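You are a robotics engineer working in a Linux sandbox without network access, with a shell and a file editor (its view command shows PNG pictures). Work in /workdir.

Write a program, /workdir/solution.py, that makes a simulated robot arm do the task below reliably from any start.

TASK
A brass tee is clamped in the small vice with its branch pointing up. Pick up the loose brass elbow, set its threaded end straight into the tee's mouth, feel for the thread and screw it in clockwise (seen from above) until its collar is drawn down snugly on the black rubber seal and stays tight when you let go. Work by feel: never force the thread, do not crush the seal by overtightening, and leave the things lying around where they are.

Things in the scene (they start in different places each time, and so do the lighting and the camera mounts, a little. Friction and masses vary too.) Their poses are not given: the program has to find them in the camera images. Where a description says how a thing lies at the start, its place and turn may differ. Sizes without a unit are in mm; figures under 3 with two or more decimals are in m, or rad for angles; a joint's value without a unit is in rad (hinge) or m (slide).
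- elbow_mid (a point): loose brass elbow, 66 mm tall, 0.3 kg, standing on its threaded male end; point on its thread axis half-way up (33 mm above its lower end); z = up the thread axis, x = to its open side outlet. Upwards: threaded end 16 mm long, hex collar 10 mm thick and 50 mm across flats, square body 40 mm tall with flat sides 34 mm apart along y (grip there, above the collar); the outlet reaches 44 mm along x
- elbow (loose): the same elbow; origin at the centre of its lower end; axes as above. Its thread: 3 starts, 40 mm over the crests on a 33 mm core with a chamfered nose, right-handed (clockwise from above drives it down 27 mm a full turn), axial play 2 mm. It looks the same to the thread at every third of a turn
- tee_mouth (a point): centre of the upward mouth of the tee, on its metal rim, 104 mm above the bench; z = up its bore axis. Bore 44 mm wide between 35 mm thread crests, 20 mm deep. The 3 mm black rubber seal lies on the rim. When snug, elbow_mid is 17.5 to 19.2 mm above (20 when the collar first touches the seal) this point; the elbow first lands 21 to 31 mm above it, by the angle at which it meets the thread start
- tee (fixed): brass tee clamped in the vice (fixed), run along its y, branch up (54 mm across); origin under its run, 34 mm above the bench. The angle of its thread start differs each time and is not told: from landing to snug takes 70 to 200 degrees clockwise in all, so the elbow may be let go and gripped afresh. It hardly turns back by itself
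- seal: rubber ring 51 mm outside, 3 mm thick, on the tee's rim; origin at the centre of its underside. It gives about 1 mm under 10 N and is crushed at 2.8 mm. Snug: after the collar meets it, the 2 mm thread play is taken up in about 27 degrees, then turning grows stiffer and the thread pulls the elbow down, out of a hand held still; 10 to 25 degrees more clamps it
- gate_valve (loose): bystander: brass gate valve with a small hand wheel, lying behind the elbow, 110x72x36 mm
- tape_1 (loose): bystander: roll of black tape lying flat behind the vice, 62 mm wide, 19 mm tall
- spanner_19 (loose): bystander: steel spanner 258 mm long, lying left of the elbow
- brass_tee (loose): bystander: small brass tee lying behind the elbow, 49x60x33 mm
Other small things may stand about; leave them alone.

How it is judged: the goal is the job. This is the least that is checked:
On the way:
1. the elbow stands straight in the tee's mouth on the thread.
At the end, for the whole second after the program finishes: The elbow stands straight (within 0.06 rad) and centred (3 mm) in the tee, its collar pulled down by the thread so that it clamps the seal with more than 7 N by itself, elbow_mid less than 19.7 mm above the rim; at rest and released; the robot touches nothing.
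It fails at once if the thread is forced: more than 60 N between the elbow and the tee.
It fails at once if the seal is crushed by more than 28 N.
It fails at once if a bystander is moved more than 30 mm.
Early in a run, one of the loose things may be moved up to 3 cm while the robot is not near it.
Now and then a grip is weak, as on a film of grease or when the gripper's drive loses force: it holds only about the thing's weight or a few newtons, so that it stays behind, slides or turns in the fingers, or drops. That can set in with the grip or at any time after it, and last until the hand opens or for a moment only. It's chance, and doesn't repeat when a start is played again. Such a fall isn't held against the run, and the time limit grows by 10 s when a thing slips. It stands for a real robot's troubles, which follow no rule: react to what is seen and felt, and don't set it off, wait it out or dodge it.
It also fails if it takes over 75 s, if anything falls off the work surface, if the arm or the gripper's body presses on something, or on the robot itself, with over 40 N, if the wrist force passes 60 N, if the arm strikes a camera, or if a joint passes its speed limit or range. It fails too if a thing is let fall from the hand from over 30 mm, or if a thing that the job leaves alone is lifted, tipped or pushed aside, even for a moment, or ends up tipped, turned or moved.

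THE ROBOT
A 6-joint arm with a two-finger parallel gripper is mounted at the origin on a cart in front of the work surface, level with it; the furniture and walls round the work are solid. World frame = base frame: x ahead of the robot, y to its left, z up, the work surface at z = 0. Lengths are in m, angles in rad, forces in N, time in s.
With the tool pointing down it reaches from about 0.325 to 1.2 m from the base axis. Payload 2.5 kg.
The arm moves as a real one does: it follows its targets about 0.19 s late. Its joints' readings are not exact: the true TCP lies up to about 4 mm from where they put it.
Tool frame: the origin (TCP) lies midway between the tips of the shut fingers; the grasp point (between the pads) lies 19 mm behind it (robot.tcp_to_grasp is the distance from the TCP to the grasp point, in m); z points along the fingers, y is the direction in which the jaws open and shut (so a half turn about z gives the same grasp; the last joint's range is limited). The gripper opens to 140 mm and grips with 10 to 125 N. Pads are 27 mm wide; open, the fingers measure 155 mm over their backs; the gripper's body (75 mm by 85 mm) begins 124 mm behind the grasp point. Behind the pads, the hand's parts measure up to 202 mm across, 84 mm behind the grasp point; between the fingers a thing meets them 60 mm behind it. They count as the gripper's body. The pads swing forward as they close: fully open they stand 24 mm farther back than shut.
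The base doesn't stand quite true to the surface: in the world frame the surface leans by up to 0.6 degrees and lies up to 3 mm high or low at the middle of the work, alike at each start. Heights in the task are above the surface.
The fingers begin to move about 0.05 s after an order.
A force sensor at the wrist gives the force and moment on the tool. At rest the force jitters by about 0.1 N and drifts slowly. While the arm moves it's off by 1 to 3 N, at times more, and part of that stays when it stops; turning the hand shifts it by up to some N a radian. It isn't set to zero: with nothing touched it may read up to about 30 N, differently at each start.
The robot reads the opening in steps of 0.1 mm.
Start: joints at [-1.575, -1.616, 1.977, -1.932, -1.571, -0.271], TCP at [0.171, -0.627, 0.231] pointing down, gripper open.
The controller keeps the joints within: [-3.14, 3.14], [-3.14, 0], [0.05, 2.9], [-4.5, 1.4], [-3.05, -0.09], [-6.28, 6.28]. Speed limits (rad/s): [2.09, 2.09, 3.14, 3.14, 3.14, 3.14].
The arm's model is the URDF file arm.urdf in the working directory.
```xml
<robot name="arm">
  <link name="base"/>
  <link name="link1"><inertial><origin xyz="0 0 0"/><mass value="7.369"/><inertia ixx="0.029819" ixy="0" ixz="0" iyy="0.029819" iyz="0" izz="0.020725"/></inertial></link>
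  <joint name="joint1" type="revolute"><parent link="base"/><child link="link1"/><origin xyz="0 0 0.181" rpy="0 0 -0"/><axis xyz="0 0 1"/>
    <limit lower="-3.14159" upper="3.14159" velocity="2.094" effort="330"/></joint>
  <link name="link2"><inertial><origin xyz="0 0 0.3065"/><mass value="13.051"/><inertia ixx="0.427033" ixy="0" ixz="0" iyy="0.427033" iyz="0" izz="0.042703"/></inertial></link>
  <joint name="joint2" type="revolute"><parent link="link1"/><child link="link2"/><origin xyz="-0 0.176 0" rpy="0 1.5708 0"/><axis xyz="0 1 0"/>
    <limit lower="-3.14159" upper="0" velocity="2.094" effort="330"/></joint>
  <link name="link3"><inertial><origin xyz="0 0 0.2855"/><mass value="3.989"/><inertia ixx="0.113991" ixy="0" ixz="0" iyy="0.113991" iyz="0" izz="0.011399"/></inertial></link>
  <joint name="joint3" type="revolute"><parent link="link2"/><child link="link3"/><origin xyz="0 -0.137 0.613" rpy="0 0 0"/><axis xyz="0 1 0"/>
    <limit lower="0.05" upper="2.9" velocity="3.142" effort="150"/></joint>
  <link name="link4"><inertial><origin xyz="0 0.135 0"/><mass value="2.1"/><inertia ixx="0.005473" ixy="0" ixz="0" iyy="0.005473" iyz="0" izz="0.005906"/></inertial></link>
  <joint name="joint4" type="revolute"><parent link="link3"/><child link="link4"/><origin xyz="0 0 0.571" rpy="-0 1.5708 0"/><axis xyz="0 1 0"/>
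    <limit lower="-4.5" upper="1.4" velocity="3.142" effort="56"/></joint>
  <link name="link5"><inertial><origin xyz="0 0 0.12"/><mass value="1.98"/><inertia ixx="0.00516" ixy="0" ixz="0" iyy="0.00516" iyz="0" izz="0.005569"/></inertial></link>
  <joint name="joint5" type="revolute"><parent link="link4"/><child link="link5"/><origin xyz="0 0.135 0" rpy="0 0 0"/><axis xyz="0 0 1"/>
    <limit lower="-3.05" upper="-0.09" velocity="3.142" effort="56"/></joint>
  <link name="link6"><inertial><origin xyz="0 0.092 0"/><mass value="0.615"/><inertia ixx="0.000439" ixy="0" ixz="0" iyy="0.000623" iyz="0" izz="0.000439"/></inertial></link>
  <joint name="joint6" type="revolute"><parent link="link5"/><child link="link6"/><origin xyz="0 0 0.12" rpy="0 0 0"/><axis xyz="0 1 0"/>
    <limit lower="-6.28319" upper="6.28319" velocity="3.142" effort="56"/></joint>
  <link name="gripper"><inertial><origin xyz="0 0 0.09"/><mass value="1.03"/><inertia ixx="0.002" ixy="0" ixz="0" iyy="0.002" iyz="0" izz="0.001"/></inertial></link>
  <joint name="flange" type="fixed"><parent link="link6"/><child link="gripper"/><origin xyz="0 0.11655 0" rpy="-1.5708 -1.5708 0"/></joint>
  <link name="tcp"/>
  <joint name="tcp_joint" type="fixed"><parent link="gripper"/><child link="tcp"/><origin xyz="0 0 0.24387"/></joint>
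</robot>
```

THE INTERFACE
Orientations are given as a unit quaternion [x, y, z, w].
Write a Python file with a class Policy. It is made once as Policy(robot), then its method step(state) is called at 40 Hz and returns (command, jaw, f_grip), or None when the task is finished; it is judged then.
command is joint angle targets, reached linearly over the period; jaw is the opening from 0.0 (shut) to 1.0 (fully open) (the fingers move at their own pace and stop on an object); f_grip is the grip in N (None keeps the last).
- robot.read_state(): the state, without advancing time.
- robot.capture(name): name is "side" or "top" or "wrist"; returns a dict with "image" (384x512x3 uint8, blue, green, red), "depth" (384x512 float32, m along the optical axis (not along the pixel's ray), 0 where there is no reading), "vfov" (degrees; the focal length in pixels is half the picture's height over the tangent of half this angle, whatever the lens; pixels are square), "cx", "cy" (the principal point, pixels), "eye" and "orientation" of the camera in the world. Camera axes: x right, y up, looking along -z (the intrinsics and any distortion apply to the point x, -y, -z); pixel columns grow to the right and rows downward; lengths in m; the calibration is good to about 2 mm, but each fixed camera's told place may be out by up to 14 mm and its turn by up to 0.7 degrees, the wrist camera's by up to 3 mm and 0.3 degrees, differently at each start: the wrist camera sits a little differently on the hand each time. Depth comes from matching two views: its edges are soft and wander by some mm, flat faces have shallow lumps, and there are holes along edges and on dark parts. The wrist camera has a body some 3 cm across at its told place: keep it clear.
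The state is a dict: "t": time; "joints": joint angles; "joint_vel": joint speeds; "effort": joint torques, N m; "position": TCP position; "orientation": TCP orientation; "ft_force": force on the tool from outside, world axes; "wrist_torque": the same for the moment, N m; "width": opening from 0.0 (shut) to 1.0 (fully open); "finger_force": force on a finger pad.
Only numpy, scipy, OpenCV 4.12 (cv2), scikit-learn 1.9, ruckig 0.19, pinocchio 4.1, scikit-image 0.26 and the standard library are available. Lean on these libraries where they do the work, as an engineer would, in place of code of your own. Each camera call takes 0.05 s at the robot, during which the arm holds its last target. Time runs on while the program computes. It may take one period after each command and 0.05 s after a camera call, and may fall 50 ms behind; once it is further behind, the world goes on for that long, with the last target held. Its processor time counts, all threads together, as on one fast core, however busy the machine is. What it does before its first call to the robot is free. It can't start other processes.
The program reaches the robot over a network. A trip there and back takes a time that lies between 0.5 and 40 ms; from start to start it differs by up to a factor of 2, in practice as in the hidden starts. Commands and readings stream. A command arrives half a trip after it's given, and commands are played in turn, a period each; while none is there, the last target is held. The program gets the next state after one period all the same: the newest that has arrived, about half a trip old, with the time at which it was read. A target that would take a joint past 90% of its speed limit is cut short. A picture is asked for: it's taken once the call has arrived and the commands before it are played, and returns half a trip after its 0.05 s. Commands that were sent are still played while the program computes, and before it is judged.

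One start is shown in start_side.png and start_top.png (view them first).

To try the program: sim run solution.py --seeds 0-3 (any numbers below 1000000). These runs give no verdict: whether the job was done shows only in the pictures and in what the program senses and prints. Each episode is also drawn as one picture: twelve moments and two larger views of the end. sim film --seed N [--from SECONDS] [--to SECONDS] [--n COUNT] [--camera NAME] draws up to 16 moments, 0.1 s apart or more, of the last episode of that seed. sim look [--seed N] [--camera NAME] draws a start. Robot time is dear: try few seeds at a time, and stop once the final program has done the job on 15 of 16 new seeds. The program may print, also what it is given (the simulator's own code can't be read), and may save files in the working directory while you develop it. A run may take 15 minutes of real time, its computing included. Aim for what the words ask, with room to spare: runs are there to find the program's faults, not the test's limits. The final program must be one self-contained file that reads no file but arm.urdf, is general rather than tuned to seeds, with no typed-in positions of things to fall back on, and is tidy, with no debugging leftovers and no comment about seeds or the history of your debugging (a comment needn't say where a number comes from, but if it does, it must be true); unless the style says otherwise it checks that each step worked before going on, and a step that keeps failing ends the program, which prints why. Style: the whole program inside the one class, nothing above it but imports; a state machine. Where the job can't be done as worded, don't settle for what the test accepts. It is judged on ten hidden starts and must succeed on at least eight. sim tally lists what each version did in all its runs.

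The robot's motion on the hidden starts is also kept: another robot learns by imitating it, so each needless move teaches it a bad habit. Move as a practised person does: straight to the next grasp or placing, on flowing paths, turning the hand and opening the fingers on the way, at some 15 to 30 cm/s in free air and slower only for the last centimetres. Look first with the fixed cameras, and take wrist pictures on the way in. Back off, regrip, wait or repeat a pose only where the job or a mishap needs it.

View /workdir/start_side.png

View /workdir/start_top.png

```bash
cd /workdir; ls -la; sim --help; sim run --help; sim look --help; sim film --help; nproc
```

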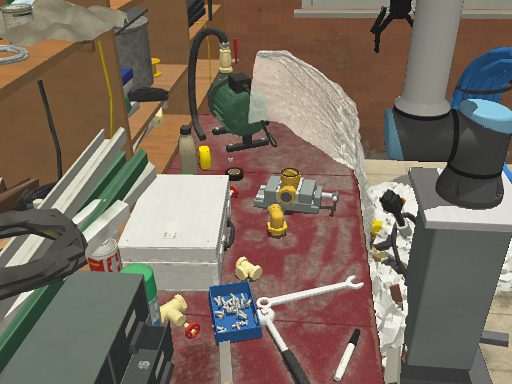

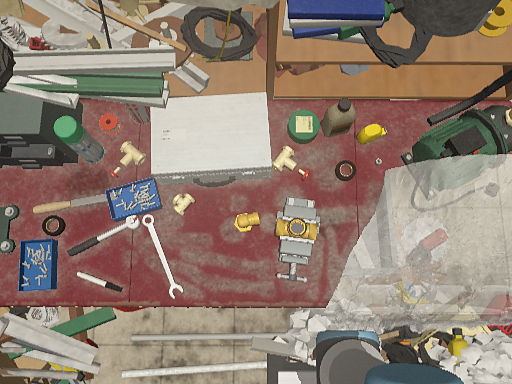

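```text
total 680
drwxr-xr-x  3 agent agent   4096 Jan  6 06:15 .
drwxr-xr-x 23 root  root    4096 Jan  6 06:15 ..
-rw-r--r--  1 agent agent   2862 Jan  1  1970 arm.urdf
drwxr-xr-x  2 agent agent   4096 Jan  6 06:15 pics
-rw-r--r--  1 agent agent 316401 Jan  1  1970 start_side.png
-rw-r--r--  1 agent agent 359302 Jan  1  1970 start_top.png
usage: sim [-h] {run,look,film,tally} ...

positional arguments:
  {run,look,film,tally}

options:
  -h, --help            show this help message and exit
usage: sim run [-h] [--seeds SEEDS] [--film] program

positional arguments:
  program

options:
  -h, --help     show this help message and exit
  --seeds SEEDS
  --film
usage: sim look [-h] [--seed SEED] [--camera CAMERA]

options:
  -h, --help       show this help message and exit
  --seed SEED
  --camera CAMERA
usage: sim film [-h] [--seed SEED] [--from START] [--to STOP] [--n N]
                [--camera CAMERA]

options:
  -h, --help       show this help message and exit
  --seed SEED
  --from START
  --to STOP
  --n N
  --camera CAMERA
4
```

```bash
cd /workdir; mkdir -p dev; cat > dev/cap.py <<'E'
import numpy as np, pickle, os, time
class Policy:
    def __init__(s, robot):
        s.r=robot
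        print([a for a in dir(robot) if not a.startswith('_')], robot.tcp_to_grasp)
    def step(s, st):
        d={n:s.r.capture(n) for n in ('side','top','wrist')}
        d['st']=st
        print(st)
        for n in ('side','top','wrist'): print(n,{k:v for k,v in d[n].items() if k not in('image','depth')})
        pickle.dump(d,open('/workdir/dev/start_%d.pkl'%time.time_ns(),'wb'))
        return None
E
sim run dev/cap.py --seeds 0-7; ls dev pics
```

```text
seed 0: ran (1.47 s)
  peaks (forces smoothed over 0.04 s; joint_speed as a share of its limit): {'wrist_N': 0.03, 'joint_speed': 0.0}
  printed:
    ['MotionError', 'capture', 'read_state', 'tcp_to_grasp'] 0.0188
    {'t': 0.0, 'joints': array([-1.57500291, -1.61630135,  1.97740532, -1.93189882, -1.57079984,
           -0.27100748]), 'joint_vel': array([ 8.27230026e-04, -4.30338298e-04, -1.04287974e-03, -7.96239496e-04,
           -2.79397566e-04, -8.26084935e-05]), 'effort': array([-2.76592457e-01, -3.99619071e+01, -4.46723811e+01, -4.26245034e+00,
           -1.32327194e-02,  2.35800980e-03]), 'position': array([ 0.17136266, -0.62701561,  0.23121083]), 'orientation': array([ 7.94873221e-01, -6.06775545e-01, -1.84642991e-06,  4.67956446e-07]), 'ft_force': array([ 2.6629166 ,  5.04594901, -8.4473601 ]), 'wrist_torque': array([ 0.17279137, -0.00951941,  0.04929898]), 'finger_force': 0.0, 'width': 0.9999428571428571}
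    side {'vfov': 41.87515290374587, 'cx': 253.560036266383, 'cy': 197.60668525691813, 'eye': array([0.46845426, 1.34856558, 0.75633761]), 'orientation': array([-0.03073998,  0.49490511,  0.86741933, -0.04132429])}
    top {'vfov': 43.379444217891816, 'cx': 259.50353243806194, 'cy': 193.75480662315587, 'eye': array([0.33293493, 0.23693851, 1.37480116]), 'orientation': array([-0.07688217,  0.07693993,  0.70642956, -0.6993759 ])}
    wrist {'vfov': 52.34474609962984, 'cx': 256.30626529882005, 'cy': 187.2720626711606, 'eye': array([ 0.17693711, -0.71243463,  0.45434544]), 'orientation': array([ 0.01761646, -0.12470776,  0.98324487, -0.1317845 ])}
seed 1: ran (1.47 s)
  peaks (forces smoothed over 0.04 s; joint_speed as a share of its limit): {'wrist_N': 0.03, 'joint_speed': 0.0}
  printed:
    ['MotionError', 'capture', 'read_state', 'tcp_to_grasp'] 0.0188
    {'t': 0.0, 'joints': array([-1.57499946, -1.61629819,  1.97740051, -1.93190226, -1.57079886,
           -0.27099835]), 'joint_vel': array([-0.00020073,  0.0002943 , -0.00082363, -0.00023943,  0.00258109,
            0.00121444]), 'effort': array([-2.75299033e-01, -3.99697285e+01, -4.46694291e+01, -4.26156456e+00,
           -6.64171833e-03,  5.52654498e-03]), 'position': array([ 0.17136516, -0.62701912,  0.23121242]), 'orientation': array([ 7.94871498e-01, -6.06777803e-01,  7.75891571e-08,  2.20227817e-06]), 'ft_force': array([ 0.73148475, -4.86191143, -2.17965451]), 'wrist_torque': array([ 0.01598957, -0.00168395,  0.01657313]), 'finger_force': 0.0, 'width': 0.9999428571428571}
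    side {'vfov': 41.87515290374587, 'cx': 253.560036266383, 'cy': 197.60668525691813, 'eye': array([0.48612027, 1.35269218, 0.78060943]), 'orientation': array([-0.02457287,  0.48968884,  0.87089924, -0.0336976 ])}
    top {'vfov': 43.379444217891816, 'cx': 259.50353243806194, 'cy': 193.75480662315587, 'eye': array([0.32287955, 0.22928278, 1.36389679]), 'orientation': array([-0.06917653,  0.06794129,  0.71043842, -0.69704795])}
    wrist {'vfov': 52.34474609962984, 'cx': 256.30626529882005, 'cy': 187.2720626711606, 'eye': array([ 0.1769393 , -0.71243427,  0.45434648]), 'orientation': array([ 0.01761646, -0.12470776,  0.98324487, -0.1317845 ])}
seed 2: ran (1.47 s)
  peaks (forces smoothed over 0.04 s; joint_speed as a share of its limit): {'wrist_N': 0.03, 'joint_speed': 0.0}
  printed:
    ['MotionError', 'capture', 'read_state', 'tcp_to_grasp'] 0.0188
    {'t': 0.0, 'joints': array([-1.57499481, -1.61629807,  1.97740273, -1.93189914, -1.57080262,
           -0.27099558]), 'joint_vel': array([-0.0003861 , -0.0006338 ,  0.00139105,  0.00035877,  0.0018608 ,
           -0.00117565]), 'effort': array([-2.76571030e-01, -3.99749860e+01, -4.46726142e+01, -4.26256924e+00,
           -1.26915098e-02, -4.32422940e-03]), 'position': array([ 0.17136673, -0.62701595,  0.23121051]), 'orientation': array([ 7.94872067e-01, -6.06777057e-01, -3.06576588e-06,  1.16120646e-06]), 'ft_force': array([-0.19974468, -1.81038077, -7.26299127]), 'wrist_torque': array([ 0.03240579, -0.11080528,  0.02743687]), 'finger_force': 0.0, 'width': 0.9999428571428571}
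    side {'vfov': 41.87515290374587, 'cx': 253.560036266383, 'cy': 197.60668525691813, 'eye': array([0.49343258, 1.35257271, 0.77715334]), 'orientation': array([-0.03840319,  0.48724306,  0.87169613, -0.03557048])}
    top {'vfov': 43.379444217891816, 'cx': 259.50353243806194, 'cy': 193.75480662315587, 'eye': array([0.31594704, 0.21788027, 1.40164877]), 'orientation': array([-0.07955691,  0.07335716,  0.71237722, -0.69340329])}
    wrist {'vfov': 52.34474609962984, 'cx': 256.30626529882005, 'cy': 187.2720626711606, 'eye': array([ 0.17694108, -0.7124314 ,  0.45434772]), 'orientation': array([ 0.01761646, -0.12470776,  0.98324487, -0.1317845 ])}
seed 3: ran (1.48 s)
  peaks (forces smoothed over 0.04 s; joint_speed as a share of its limit): {'wrist_N': 0.03, 'joint_speed': 0.0}
  printed:
    ['MotionError', 'capture', 'read_state', 'tcp_to_grasp'] 0.0188
    {'t': 0.0, 'joints': array([-1.57499816, -1.61629869,  1.97739928, -1.93189953, -1.57079421,
           -0.27100017]), 'joint_vel': array([-0.00063091,  0.00077498,  0.00060843,  0.00065467,  0.00066642,
           -0.00082656]), 'effort': array([-2.81563121e-01, -3.99838193e+01, -4.46739579e+01, -4.25587765e+00,
           -9.87692478e-03, -8.83139622e-04]), 'position': array([ 0.17136765, -0.62701859,  0.23121321]), 'orientation': array([ 7.94872444e-01, -6.06776563e-01,  1.63132007e-06,  4.04802144e-07]), 'ft_force': array([2.3973616 , 0.02912836, 0.2996056 ]), 'wrist_torque': array([-0.00592372, -0.0302295 ,  0.02261028]), 'finger_force': 0.0, 'width': 0.9999428571428571}
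    side {'vfov': 41.87515290374587, 'cx': 253.560036266383, 'cy': 197.60668525691813, 'eye': array([0.46778157, 1.35369088, 0.77510077]), 'orientation': array([-0.02548133,  0.4900419 ,  0.86913345, -0.06177928])}
    top {'vfov': 43.379444217891816, 'cx': 259.50353243806194, 'cy': 193.75480662315587, 'eye': array([0.33030522, 0.21796146, 1.39496069]), 'orientation': array([-0.07128988,  0.07055831,  0.70780992, -0.69924559])}
    wrist {'vfov': 52.34474609962984, 'cx': 256.30626529882005, 'cy': 187.2720626711606, 'eye': array([ 0.17693836, -0.71243415,  0.45434607]), 'orientation': array([ 0.01761646, -0.12470776,  0.98324487, -0.1317845 ])}
seed 4: ran (1.49 s)
  peaks (forces smoothed over 0.04 s; joint_speed as a share of its limit): {'wrist_N': 0.03, 'joint_speed': 0.0}
  printed:
    ['MotionError', 'capture', 'read_state', 'tcp_to_grasp'] 0.0188
    {'t': 0.0, 'joints': array([-1.57499865, -1.61629804,  1.97740175, -1.93189676, -1.57079814,
           -0.27100041]), 'joint_vel': array([-7.85770902e-05,  3.84262430e-04,  2.29329015e-05, -8.41098249e-04,
            2.73983415e-04,  2.70991578e-04]), 'effort': array([-2.77611218e-01, -3.99796139e+01, -4.46739846e+01, -4.26020394e+00,
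           -1.80256398e-02, -3.29170582e-03]), 'position': array([ 0.17136594, -0.62701631,  0.23121085]), 'orientation': array([ 7.94872368e-01, -6.06776663e-01, -1.71174974e-06, -7.59091369e-07]), 'ft_force': array([-6.01045882, -0.53796916, -1.79780213]), 'wrist_torque': array([-0.02905859,  0.16551038,  0.05547715]), 'finger_force': 0.0, 'width': 0.9999428571428571}
    side {'vfov': 41.87515290374587, 'cx': 253.560036266383, 'cy': 197.60668525691813, 'eye': array([0.47476342, 1.35120713, 0.78132735]), 'orientation': array([-0.02406906,  0.49347813,  0.86708023, -0.06381136])}
    top {'vfov': 43.379444217891816, 'cx': 259.50353243806194, 'cy': 193.75480662315587, 'eye': array([0.32674987, 0.22633751, 1.35701612]), 'orientation': array([-0.0778002 ,  0.07736321,  0.72963423, -0.67497849])}
    wrist {'vfov': 52.34474609962984, 'cx': 256.30626529882005, 'cy': 187.2720626711606, 'eye': array([ 0.17693956, -0.71243488,  0.45434656]), 'orientation': array([ 0.01761654, -0.1247078 ,  0.98324487, -0.1317845 ])}
seed 5: ran (1.48 s)
  peaks (forces smoothed over 0.04 s; joint_speed as a share of its limit): {'wrist_N': 0.03, 'joint_speed': 0.0}
  printed:
    ['MotionError', 'capture', 'read_state', 'tcp_to_grasp'] 0.0188
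    {'t': 0.0, 'joints': array([-1.5749979 , -1.6163017 ,  1.97740086, -1.9319048 , -1.57079748,
           -0.27100474]), 'joint_vel': array([ 0.00048782,  0.00160109, -0.00027896, -0.00150433,  0.00141822,
           -0.00010598]), 'effort': array([-2.77021243e-01, -3.99905455e+01, -4.46799588e+01, -4.25745485e+00,
           -1.96264818e-02,  2.74905236e-03]), 'position': array([ 0.17136663, -0.6270194 ,  0.23121469]), 'orientation': array([ 7.94873910e-01, -6.06774642e-01,  2.34938821e-06,  4.06408537e-06]), 'ft_force': array([ 1.12465294, -5.92412032, -1.16920334]), 'wrist_torque': array([-0.40535822, -0.04022816, -0.19127772]), 'finger_force': 0.0, 'width': 0.9999428571428571}
    side {'vfov': 41.87515290374587, 'cx': 253.560036266383, 'cy': 197.60668525691813, 'eye': array([0.49273051, 1.34172731, 0.7709515 ]), 'orientation': array([-0.03064364,  0.48483767,  0.87361747, -0.0280342 ])}
    top {'vfov': 43.379444217891816, 'cx': 259.50353243806194, 'cy': 193.75480662315587, 'eye': array([0.30349634, 0.22502802, 1.38923968]), 'orientation': array([-0.08020746,  0.07983598,  0.71722114, -0.68759495])}
    wrist {'vfov': 52.34474609962984, 'cx': 256.30626529882005, 'cy': 187.2720626711606, 'eye': array([ 0.17693967, -0.71243168,  0.45434704]), 'orientation': array([ 0.01761646, -0.12470776,  0.98324487, -0.1317845 ])}
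seed 6: ran (1.47 s)
  peaks (forces smoothed over 0.04 s; joint_speed as a share of its limit): {'wrist_N': 0.03, 'joint_speed': 0.0}
  printed:
    ['MotionError', 'capture', 'read_state', 'tcp_to_grasp'] 0.0188
    {'t': 0.0, 'joints': array([-1.57500322, -1.61630227,  1.97740073, -1.93190101, -1.57080377,
           -0.27099618]), 'joint_vel': array([-0.00071971,  0.00131388,  0.00055526, -0.00095847,  0.00048385,
            0.00038189]), 'effort': array([-2.79465919e-01, -3.99802434e+01, -4.46730088e+01, -4.25461445e+00,
           -6.98326043e-03,  2.63929168e-03]), 'position': array([ 0.17136104, -0.62701898,  0.23121468]), 'orientation': array([ 7.94869697e-01, -6.06780162e-01, -1.08768424e-06,  4.72599245e-06]), 'ft_force': array([-2.60417605,  6.73780493,  0.74407292]), 'wrist_torque': array([ 0.2098611 ,  0.09725608, -0.18078272]), 'finger_force': 0.0, 'width': 0.9999428571428571}
    side {'vfov': 41.87515290374587, 'cx': 253.560036266383, 'cy': 197.60668525691813, 'eye': array([0.46784353, 1.35097057, 0.78685823]), 'orientation': array([-0.03148728,  0.48271723,  0.87407896, -0.04448143])}
    top {'vfov': 43.379444217891816, 'cx': 259.50353243806194, 'cy': 193.75480662315587, 'eye': array([0.30770076, 0.20829224, 1.3958616 ]), 'orientation': array([ 0.07355484, -0.07610082, -0.68106681,  0.72453182])}
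    wrist {'vfov': 52.34474609962984, 'cx': 256.30626529882005, 'cy': 187.2720626711606, 'eye': array([ 0.17693901, -0.71243451,  0.45434631]), 'orientation': array([ 0.01761646, -0.12470776,  0.98324487, -0.1317845 ])}
seed 7: ran (1.48 s)
  peaks (forces smoothed over 0.04 s; joint_speed as a share of its limit): {'wrist_N': 0.03, 'joint_speed': 0.0}
  printed:
    ['MotionError', 'capture', 'read_state', 'tcp_to_grasp'] 0.0188
    {'t': 0.0, 'joints': array([-1.57500196, -1.61629792,  1.9774    , -1.93190613, -1.57079811,
           -0.27100363]), 'joint_vel': array([-5.08881287e-04,  8.84102178e-05,  5.24293341e-04, -4.36946671e-05,
            2.19268190e-03, -9.41869085e-04]), 'effort': array([-2.77766093e-01, -3.99735186e+01, -4.46778432e+01, -4.24892625e+00,
           -1.72617497e-02, -8.32256264e-03]), 'position': array([ 0.17136386, -0.62702125,  0.23121305]), 'orientation': array([ 7.94872340e-01, -6.06776699e-01,  1.61844298e-06,  3.61861115e-06]), 'ft_force': array([ 1.42056469, -4.7277655 ,  0.51492696]), 'wrist_torque': array([-0.10796421, -0.03988135, -0.04554349]), 'finger_force': 0.0, 'width': 0.9999428571428571}
    side {'vfov': 41.87515290374587, 'cx': 253.560036266383, 'cy': 197.60668525691813, 'eye': array([0.46830074, 1.33400733, 0.75545506]), 'orientation': array([-0.02620613,  0.4956217 ,  0.86612033, -0.0592279 ])}
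    top {'vfov': 43.379444217891816, 'cx': 259.50353243806194, 'cy': 193.75480662315587, 'eye': array([0.32219521, 0.23398208, 1.36269181]), 'orientation': array([-0.0653834 ,  0.08247109,  0.70657662, -0.6997664 ])}
    wrist {'vfov': 52.34474609962984, 'cx': 256.30626529882005, 'cy': 187.2720626711606, 'eye': array([ 0.17694131, -0.71243566,  0.45434723]), 'orientation': array([ 0.01761654, -0.1247078 ,  0.98324487, -0.1317845 ])}
8 run
dev:
cap.py
start_1799216186527857888.pkl
start_1799216188549541754.pkl
start_1799216189413351354.pkl
start_1799216189727619192.pkl
start_1799216195570796585.pkl
start_1799216199281993960.pkl
start_1799216199636729555.pkl
start_1799216199971856725.pkl

pics:
```

```bash
cd /workdir; cat > dev/u.py <<'E'
import numpy as np, pickle, glob, cv2
from scipy.spatial.transform import Rotation as Rot
def cloud(c):
    h,w=c['depth'].shape; f=h/2/np.tan(np.radians(c['vfov'])/2)
    u,v=np.meshgrid(np.arange(w),np.arange(h)); d=c['depth']
    P=np.stack([(u-c['cx'])/f*d,-(v-c['cy'])/f*d,-d],-1)
    return P@Rot.from_quat(c['orientation']).as_matrix().T+c['eye']
def proj(c,P):
    f=192/np.tan(np.radians(c['vfov'])/2)
    Q=(np.asarray(P)-c['eye'])@Rot.from_quat(c['orientation']).as_matrix()
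    return np.stack([c['cx']+f*Q[...,0]/-Q[...,2],c['cy']-f*Q[...,1]/-Q[...,2]],-1)
E
cat > dev/v1.py <<'E'
from u import *
rows=[];rows2=[]
for fn in sorted(glob.glob('start_*.pkl')):
    d=pickle.load(open(fn,'rb')); c=d['top']; P=cloud(c)
    z=cv2.applyColorMap(np.clip((P[...,2]+.02)/.16*255,0,255).astype('u1'),cv2.COLORMAP_TURBO); z[c['depth']==0]=0
    s=np.s_[150:300,170:370]
    rows.append(cv2.resize(np.vstack([c['image'][s],z[s]]),None,fx=2.4,fy=2.4,interpolation=cv2.INTER_CUBIC))
    rows2.append(cv2.resize(d['side']['image'][140:290,190:390],None,fx=2.4,fy=2.4,interpolation=cv2.INTER_CUBIC))
cv2.imwrite('a.png',np.vstack([np.hstack(rows[:4]),np.hstack(rows[4:])]))
cv2.imwrite('b.png',np.vstack([np.hstack(rows2[:4]),np.hstack(rows2[4:])]))
cv2.imwrite('c.png',d['wrist']['image'])
print(P[222,247],P[227,297])
R=Rot.from_quat(d['st']['orientation']); print(R.inv().apply(d['wrist']['eye']-d['st']['position']), (R.inv()*Rot.from_quat(d['wrist']['orientation'])).as_matrix(), R.as_matrix())
E
cd dev; python v1.py
```

View /workdir/dev/a.png

View /workdir/dev/b.png

View /workdir/dev/c.png

```text
[ 0.53065849  0.23573322 -0.00579989] [ 0.51525911  0.09255366 -0.00781044]
[ 0.08386447  0.01713973 -0.22313354] [[-1.00491514e-04  9.68274980e-01  2.49887081e-01]
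 [ 9.99998429e-01  5.39563052e-04 -1.68857888e-03]
 [-1.76983851e-03  2.49886519e-01 -9.68273513e-01]] [[ 2.63644075e-01 -9.64620030e-01 -1.81846674e-06]
 [-9.64620030e-01 -2.63644075e-01 -7.71673480e-06]
 [ 6.96428897e-06  3.78860085e-06 -1.00000000e+00]]
```

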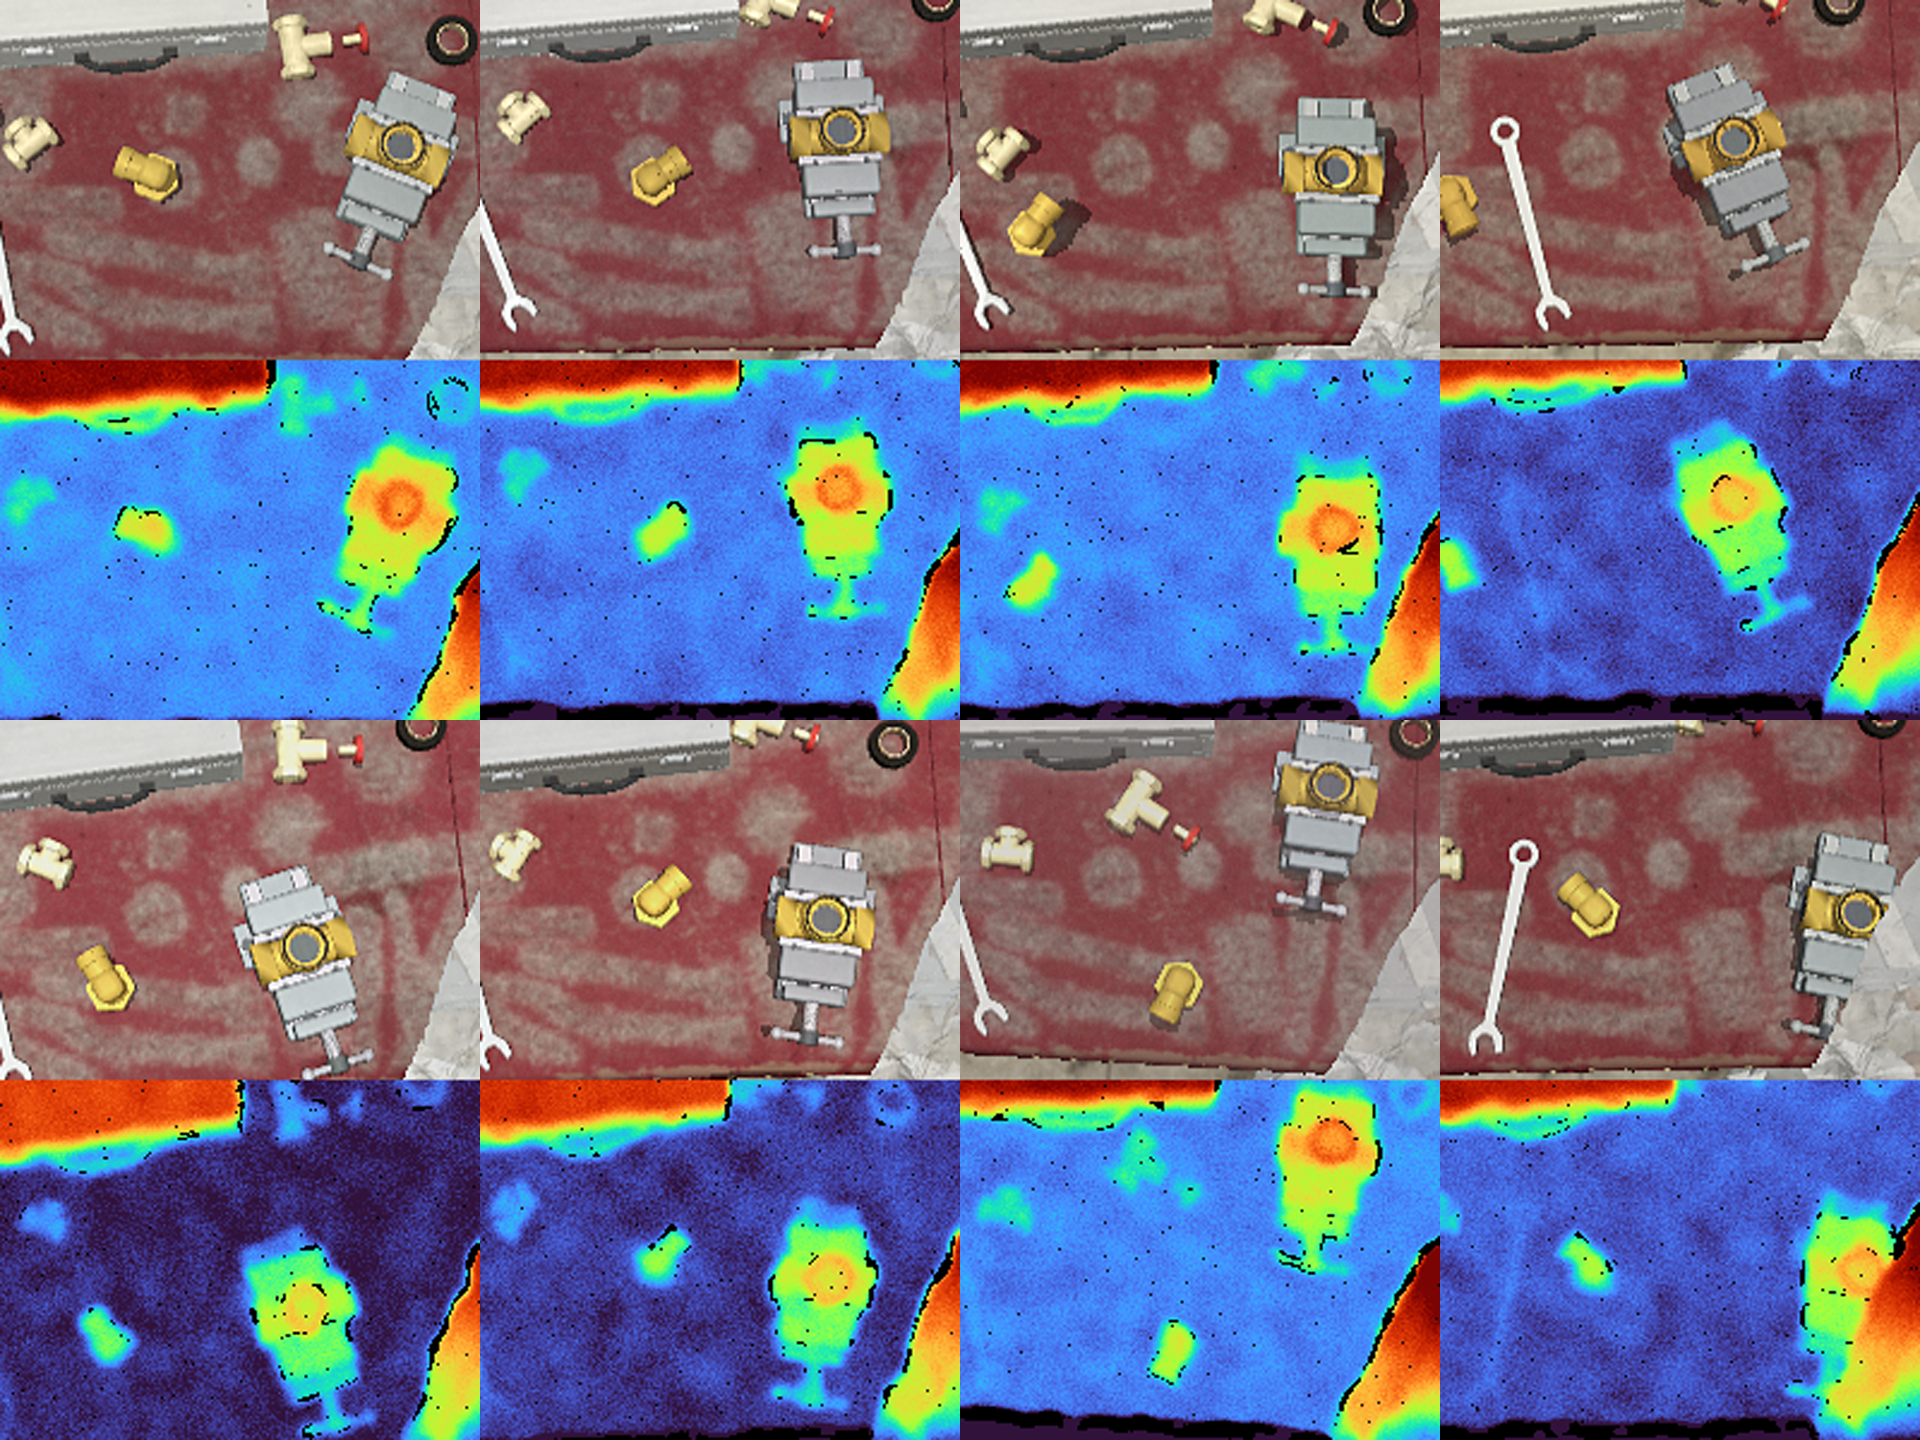

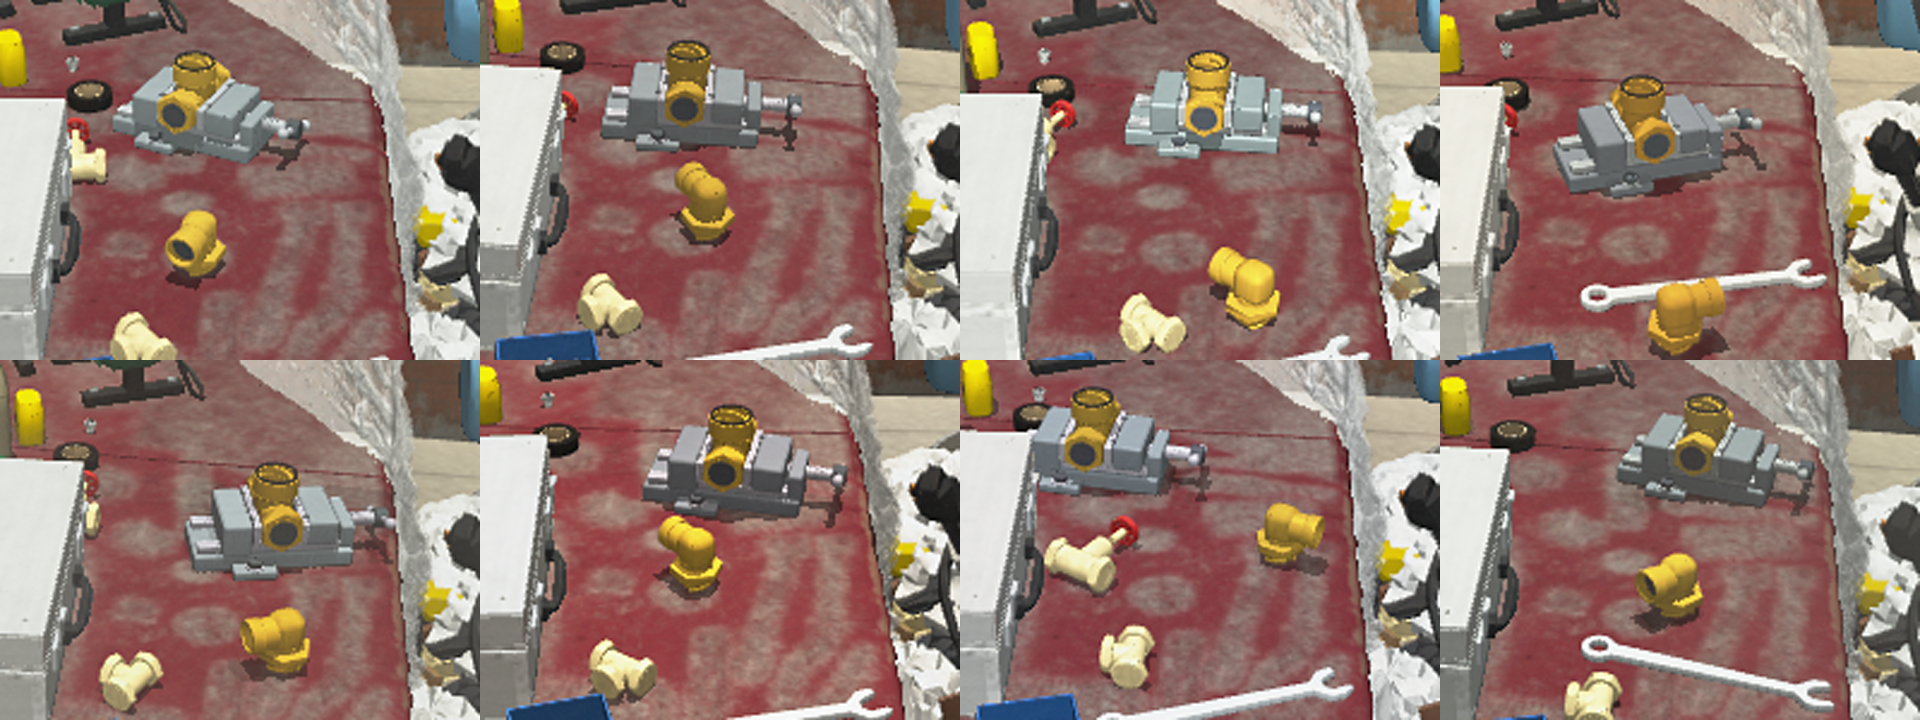

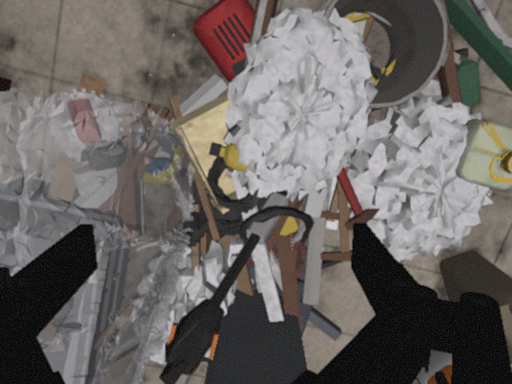

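```bash
cd /workdir/dev; cat > v2.py <<'E'
from u import *
fs=sorted(glob.glob('start_*.pkl'))
H=np.full((450,400),-1.)
for fn in fs[:3]:
  d=pickle.load(open(fn,'rb'))
  for n in ('top','side','wrist'):
    c=d[n]; P=cloud(c)[c['depth']>0]
    i=((P[:,1]+0.9)/.004).astype(int); j=((P[:,0]+.3)/.004).astype(int); k=(i>=0)&(i<450)&(j>=0)&(j<400)
    np.maximum.at(H,(i[k],j[k]),P[k,2])
im=cv2.applyColorMap(np.clip((H+.05)/.5*255,0,255).astype('u1'),cv2.COLORMAP_TURBO); im[H==-1]=0
im=cv2.resize(im[::-1],None,fx=2.5,fy=2.5,interpolation=0)
for x in np.arange(-.2,1.3,.1):
    px=int((x+.3)/.004*2.5); cv2.line(im,(px,0),(px,1125),(255,255,255),1); cv2.putText(im,'%.1f'%x,(px,12),0,.45,(255,255,255))
for y in np.arange(-.8,.9,.1):
    py=1125-int((y+.9)/.004*2.5); cv2.line(im,(0,py),(1000,py),(255,255,255),1); cv2.putText(im,'%.1f'%y,(0,py),0,.45,(255,255,255))
cv2.imwrite('a.png',im)
np.set_printoptions(linewidth=200,precision=2,suppress=True)
print('    ',np.arange(.1,.9,.05))
for y in np.arange(.3,-.8,-.05):
    i=int((y+.9)/.004); print('%5.2f'%y,np.array([H[i-6:i+6,int((x+.3)/.004)-6:int((x+.3)/.004)+6].max() for x in np.arange(.1,.9,.05)]))
E
python v2.py
```

View /workdir/dev/a.png

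```text
     [0.1  0.15 0.2  0.25 0.3  0.35 0.4  0.45 0.5  0.55 0.6  0.65 0.7  0.75 0.8  0.85]
 0.30 [-0.67 -0.65 -0.7  -0.35 -0.02  0.02  0.02  0.02  0.08  0.08  0.04  0.05  0.14  0.15  0.15  0.19]
 0.25 [-0.62 -0.59 -0.48 -0.29 -0.03  0.02  0.02  0.02  0.08  0.08  0.02  0.03  0.15  0.15  0.15  0.15]
 0.20 [-0.55 -0.55 -0.51 -0.35 -0.03  0.02  0.02  0.02  0.04  0.06  0.02  0.02  0.15  0.15  0.15  0.15]
 0.15 [ 0.01  0.01 -0.48 -0.35 -0.03  0.02  0.02  0.02  0.02  0.06  0.06  0.04  0.13  0.13  0.12  0.13]
 0.10 [ 0.23  0.57  0.83  0.83 -0.01  0.02  0.05  0.07  0.1   0.12  0.12  0.07  0.05  0.1   0.07  0.07]
 0.05 [0.56 0.57 0.84 0.86 0.23 0.03 0.06 0.08 0.11 0.12 0.11 0.08 0.04 0.07 0.08 0.13]
 0.00 [0.56 0.52 0.85 0.86 0.25 0.11 0.11 0.12 0.1  0.11 0.11 0.07 0.03 0.05 0.11 0.2 ]
-0.05 [0.51 0.07 0.8  0.82 0.22 0.11 0.13 0.16 0.18 0.16 0.08 0.05 0.03 0.04 0.04 0.19]
-0.10 [0.49 0.01 0.68 0.54 0.03 0.09 0.15 0.18 0.2  0.21 0.21 0.21 0.03 0.03 0.07 0.09]
-0.15 [0.46 0.48 0.57 0.22 0.04 0.11 0.15 0.19 0.23 0.25 0.25 0.25 0.22 0.06 0.07 0.08]
-0.20 [ 0.02  0.44  0.49 -0.17  0.04  0.11  0.17  0.2   0.25  0.27  0.3   0.3   0.27  0.18  0.15  0.04]
-0.25 [-0.08  0.35  0.48  0.15  0.04  0.1   0.17  0.21  0.27  0.31  0.32  0.32  0.3   0.26  0.19  0.09]
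-0.30 [0.18 0.37 0.46 0.13 0.05 0.1  0.17 0.22 0.27 0.32 0.33 0.33 0.32 0.27 0.24 0.17]
-0.35 [0.09 0.36 0.32 0.1  0.08 0.12 0.18 0.22 0.27 0.31 0.33 0.33 0.32 0.26 0.24 0.21]
-0.40 [-0.01  0.43  0.16  0.14  0.15  0.11  0.18  0.23  0.27  0.31  0.32  0.32  0.29  0.24  0.31  0.2 ]
-0.45 [-0.16  0.45  0.07  0.2   0.19  0.12  0.17  0.23  0.27  0.27  0.31  0.27  0.21  0.22  0.38  0.38]
-0.50 [ 0.18  0.43 -0.13  0.26  0.21  0.16  0.17  0.22  0.25  0.22  0.26 -1.   -1.   -1.    0.34  0.38]
-0.55 [ 0.28  0.43  0.03  0.31  0.24  0.13  0.17  0.22  0.24  0.2   0.24 -0.46 -0.48  0.15  0.33  0.36]
-0.60 [ 0.39  0.46  0.46  0.36  0.26  0.12  0.14  0.15  0.23 -0.14  0.23 -0.38 -0.71 -0.73 -0.73  0.31]
-0.65 [ 0.42  0.45  0.44  0.36  0.07  0.11  0.13  0.13  0.21  0.18  0.22 -0.73 -0.73 -0.73  0.18  0.28]
-0.70 [ 0.43  0.39  0.4   0.36  0.05  0.09 -0.73  0.11  0.2  -0.73 -0.73  0.21 -0.72  0.1   0.18  0.3 ]
-0.75 [ 0.42  0.37  0.39  0.36 -0.62 -0.65 -0.73 -0.73  0.19 -0.73 -0.73 -0.73 -0.73  0.14  0.25 -0.73]
```

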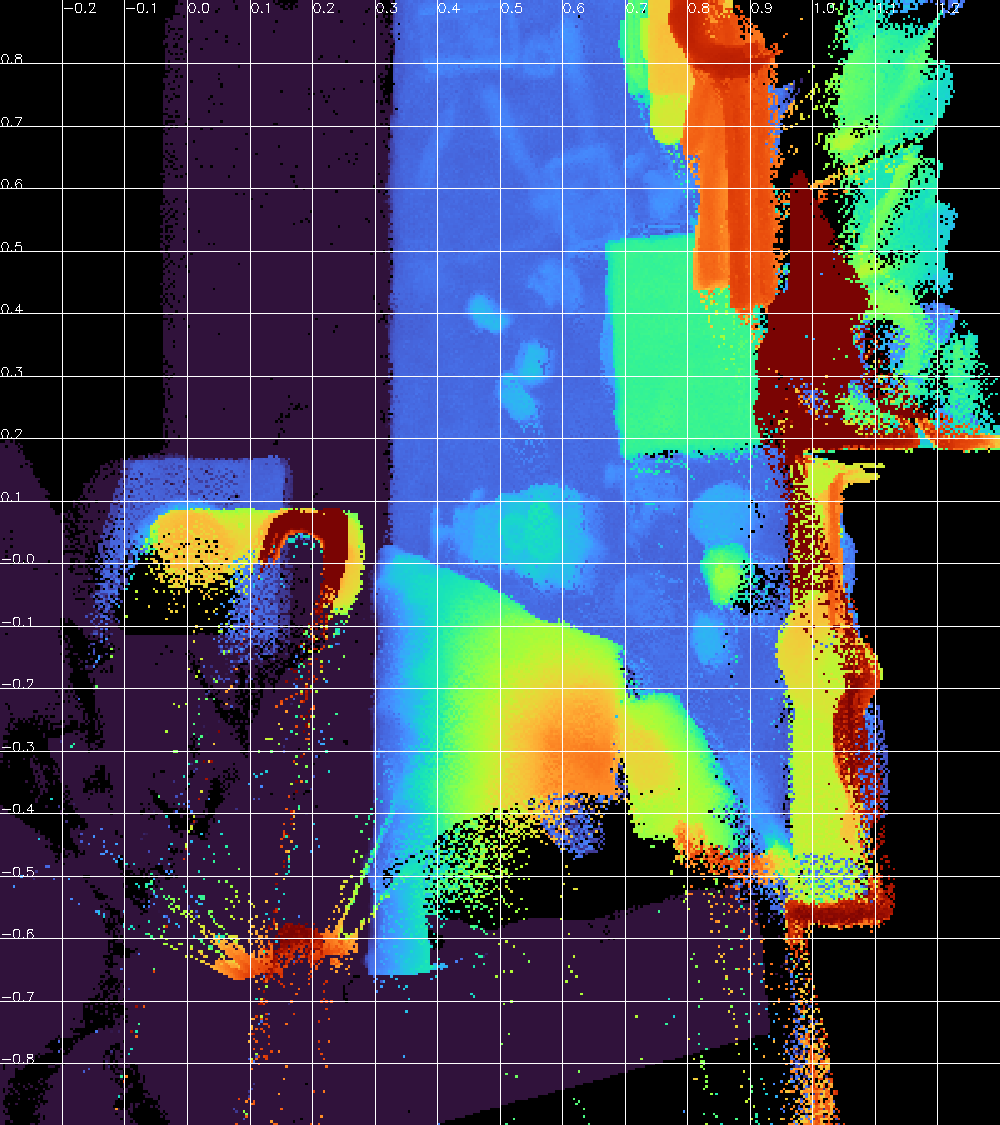

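```bash
cd /workdir/dev; cat > cap2.py <<'E'
import numpy as np, pickle, time, cv2, pinocchio as pin
from scipy.spatial.transform import Rotation as Rot
def cloud(c):
    h,w=c['depth'].shape; f=h/2/np.tan(np.radians(c['vfov'])/2)
    u,v=np.meshgrid(np.arange(w),np.arange(h)); d=c['depth']
    P=np.stack([(u-c['cx'])/f*d,-(v-c['cy'])/f*d,-d],-1)
    return P@Rot.from_quat(c['orientation']).as_matrix().T+c['eye']
class Policy:
    def __init__(s, robot):
        s.r=robot; s.m=pin.buildModelFromUrdf('/workdir/arm.urdf'); s.d=s.m.createData(); s.f=s.m.getFrameId('tcp'); s.g=s.run(); s.log=[]; s.pics=[]; s.jaw=1
    def ik(s,x):
        R=Rot.from_euler('z',x[3]).as_matrix()@np.diag([1,-1,-1.])
        for _ in range(3):
            J=pin.computeFrameJacobian(s.m,s.d,s.q,s.f,pin.LOCAL_WORLD_ALIGNED); pin.framesForwardKinematics(s.m,s.d,s.q); M=s.d.oMf[s.f]
            s.q=s.q+np.linalg.solve(J,np.r_[x[:3]-M.translation,pin.log3(R@M.rotation.T)])
    def cap(s,n): c=s.r.capture(n); c['st']=s.st; c['name']=n; s.pics.append(c); return c
    def go(s,x,T,at=()):
        x0=s.x.copy(); n=int(T*40)
        for i in range(1,n+1):
            u=i/n; s.x=x0+(np.array(x)-x0)*u**3*(10-15*u+6*u*u); s.ik(s.x)
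            if any(int(a*n)==i for a in at): s.cap('wrist')
            yield
    def run(s):
        s.q=s.st['joints'].copy(); R=Rot.from_quat(s.st['orientation']).as_matrix(); y0=np.arctan2(R[1,0],R[0,0])
        s.x=np.r_[s.st['position'],y0]
        c=s.cap('top'); s.cap('side'); P=cloud(c); h=cv2.cvtColor(c['image'],cv2.COLOR_BGR2HSV)
        m=(h[...,0]>14)&(h[...,0]<27)&(h[...,1]>120)&(h[...,2]>110)&(c['depth']>0)&(P[...,0]<.7)&(P[...,0]>.33)&(abs(P[...,1]-.2)<.35)
        n,l=cv2.connectedComponents(cv2.dilate(m.astype('u1'),np.ones((5,5))))
        B=sorted([P[m&(l==i)] for i in range(1,n)],key=len)[-2:]; B.sort(key=lambda b:np.percentile(b[:,2],90))
        e,t=B[0].mean(0),B[1].mean(0); print(e,t)
        yield from s.go([.35,-.15,.3,y0],2.2)
        s.jaw=.5
        yield from s.go([e[0],e[1],.17,y0],2.5,(.3,.4,.5,.7))
        yield from s.go(s.x,.6); s.cap('wrist')
        yield from s.go([e[0],e[1],.11,y0+1.5],1.5,(.5,)); yield from s.go(s.x,.6); s.cap('wrist')
        yield from s.go([e[0],e[1],.19,y0],1.2)
        s.jaw=34/140
        yield from s.go([t[0],t[1]+.04,.18,y0],1.5,(.6,)); yield from s.go(s.x,.6); s.cap('wrist')
    def step(s, st):
        s.st=st
        try: next(s.g)
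        except StopIteration:
            pickle.dump((s.pics,s.log),open('/workdir/dev/w_%d.pkl'%time.time_ns(),'wb')); return None
        s.log.append((st,s.x.copy()))
        return s.q,s.jaw,40
E
cd ..; sim run dev/cap2.py --seeds 0-2; cd dev; cat > v3.py <<'E'
from u import *
rows=[]
for fn in sorted(glob.glob('w_*.pkl')):
    p,l=pickle.load(open(fn,'rb')); p=p[2:]
    rows.append(np.hstack([p[i]['image'] for i in (1,4,6,8)]))
    if len(rows)==1:
        r=[]
        for i in (1,4,6,8):
            c=p[i];z=cv2.applyColorMap(np.clip((cloud(c)[...,2]+.02)/.16*255,0,255).astype('u1'),cv2.COLORMAP_TURBO); z[c['depth']==0]=0; r.append(z)
        rows.append(np.hstack(r))
cv2.imwrite('a.png',np.vstack(rows))
E
python v3.py; ls ../pics
```

View /workdir/dev/a.png

```text
seed 0: ran (12.64 s)
  peaks (forces smoothed over 0.04 s; joint_speed as a share of its limit): {'wrist_N': 2.02, 'joint_speed': 0.7}
  printed:
    [0.54584446 0.31562387 0.05878771] [0.5645691  0.03138856 0.08817475]
seed 1: ran (12.68 s)
  peaks (forces smoothed over 0.04 s; joint_speed as a share of its limit): {'wrist_N': 2.63, 'joint_speed': 0.7}
  printed:
    [0.47389323 0.46247063 0.03593996] [0.53081352 0.14297013 0.07078068]
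seed 2: ran (12.67 s)
  peaks (forces smoothed over 0.04 s; joint_speed as a share of its limit): {'wrist_N': 2.33, 'joint_speed': 0.7}
  printed:
    [0.47330703 0.39418237 0.05235401] [0.52184819 0.05230979 0.08425306]
seed 0 drawn, picture: /workdir/pics/film_11_0.png
seed 1 drawn, picture: /workdir/pics/film_11_1.png
seed 2 drawn, picture: /workdir/pics/film_11_2.png
3 run
film_11_0.png
film_11_1.png
film_11_2.png
```

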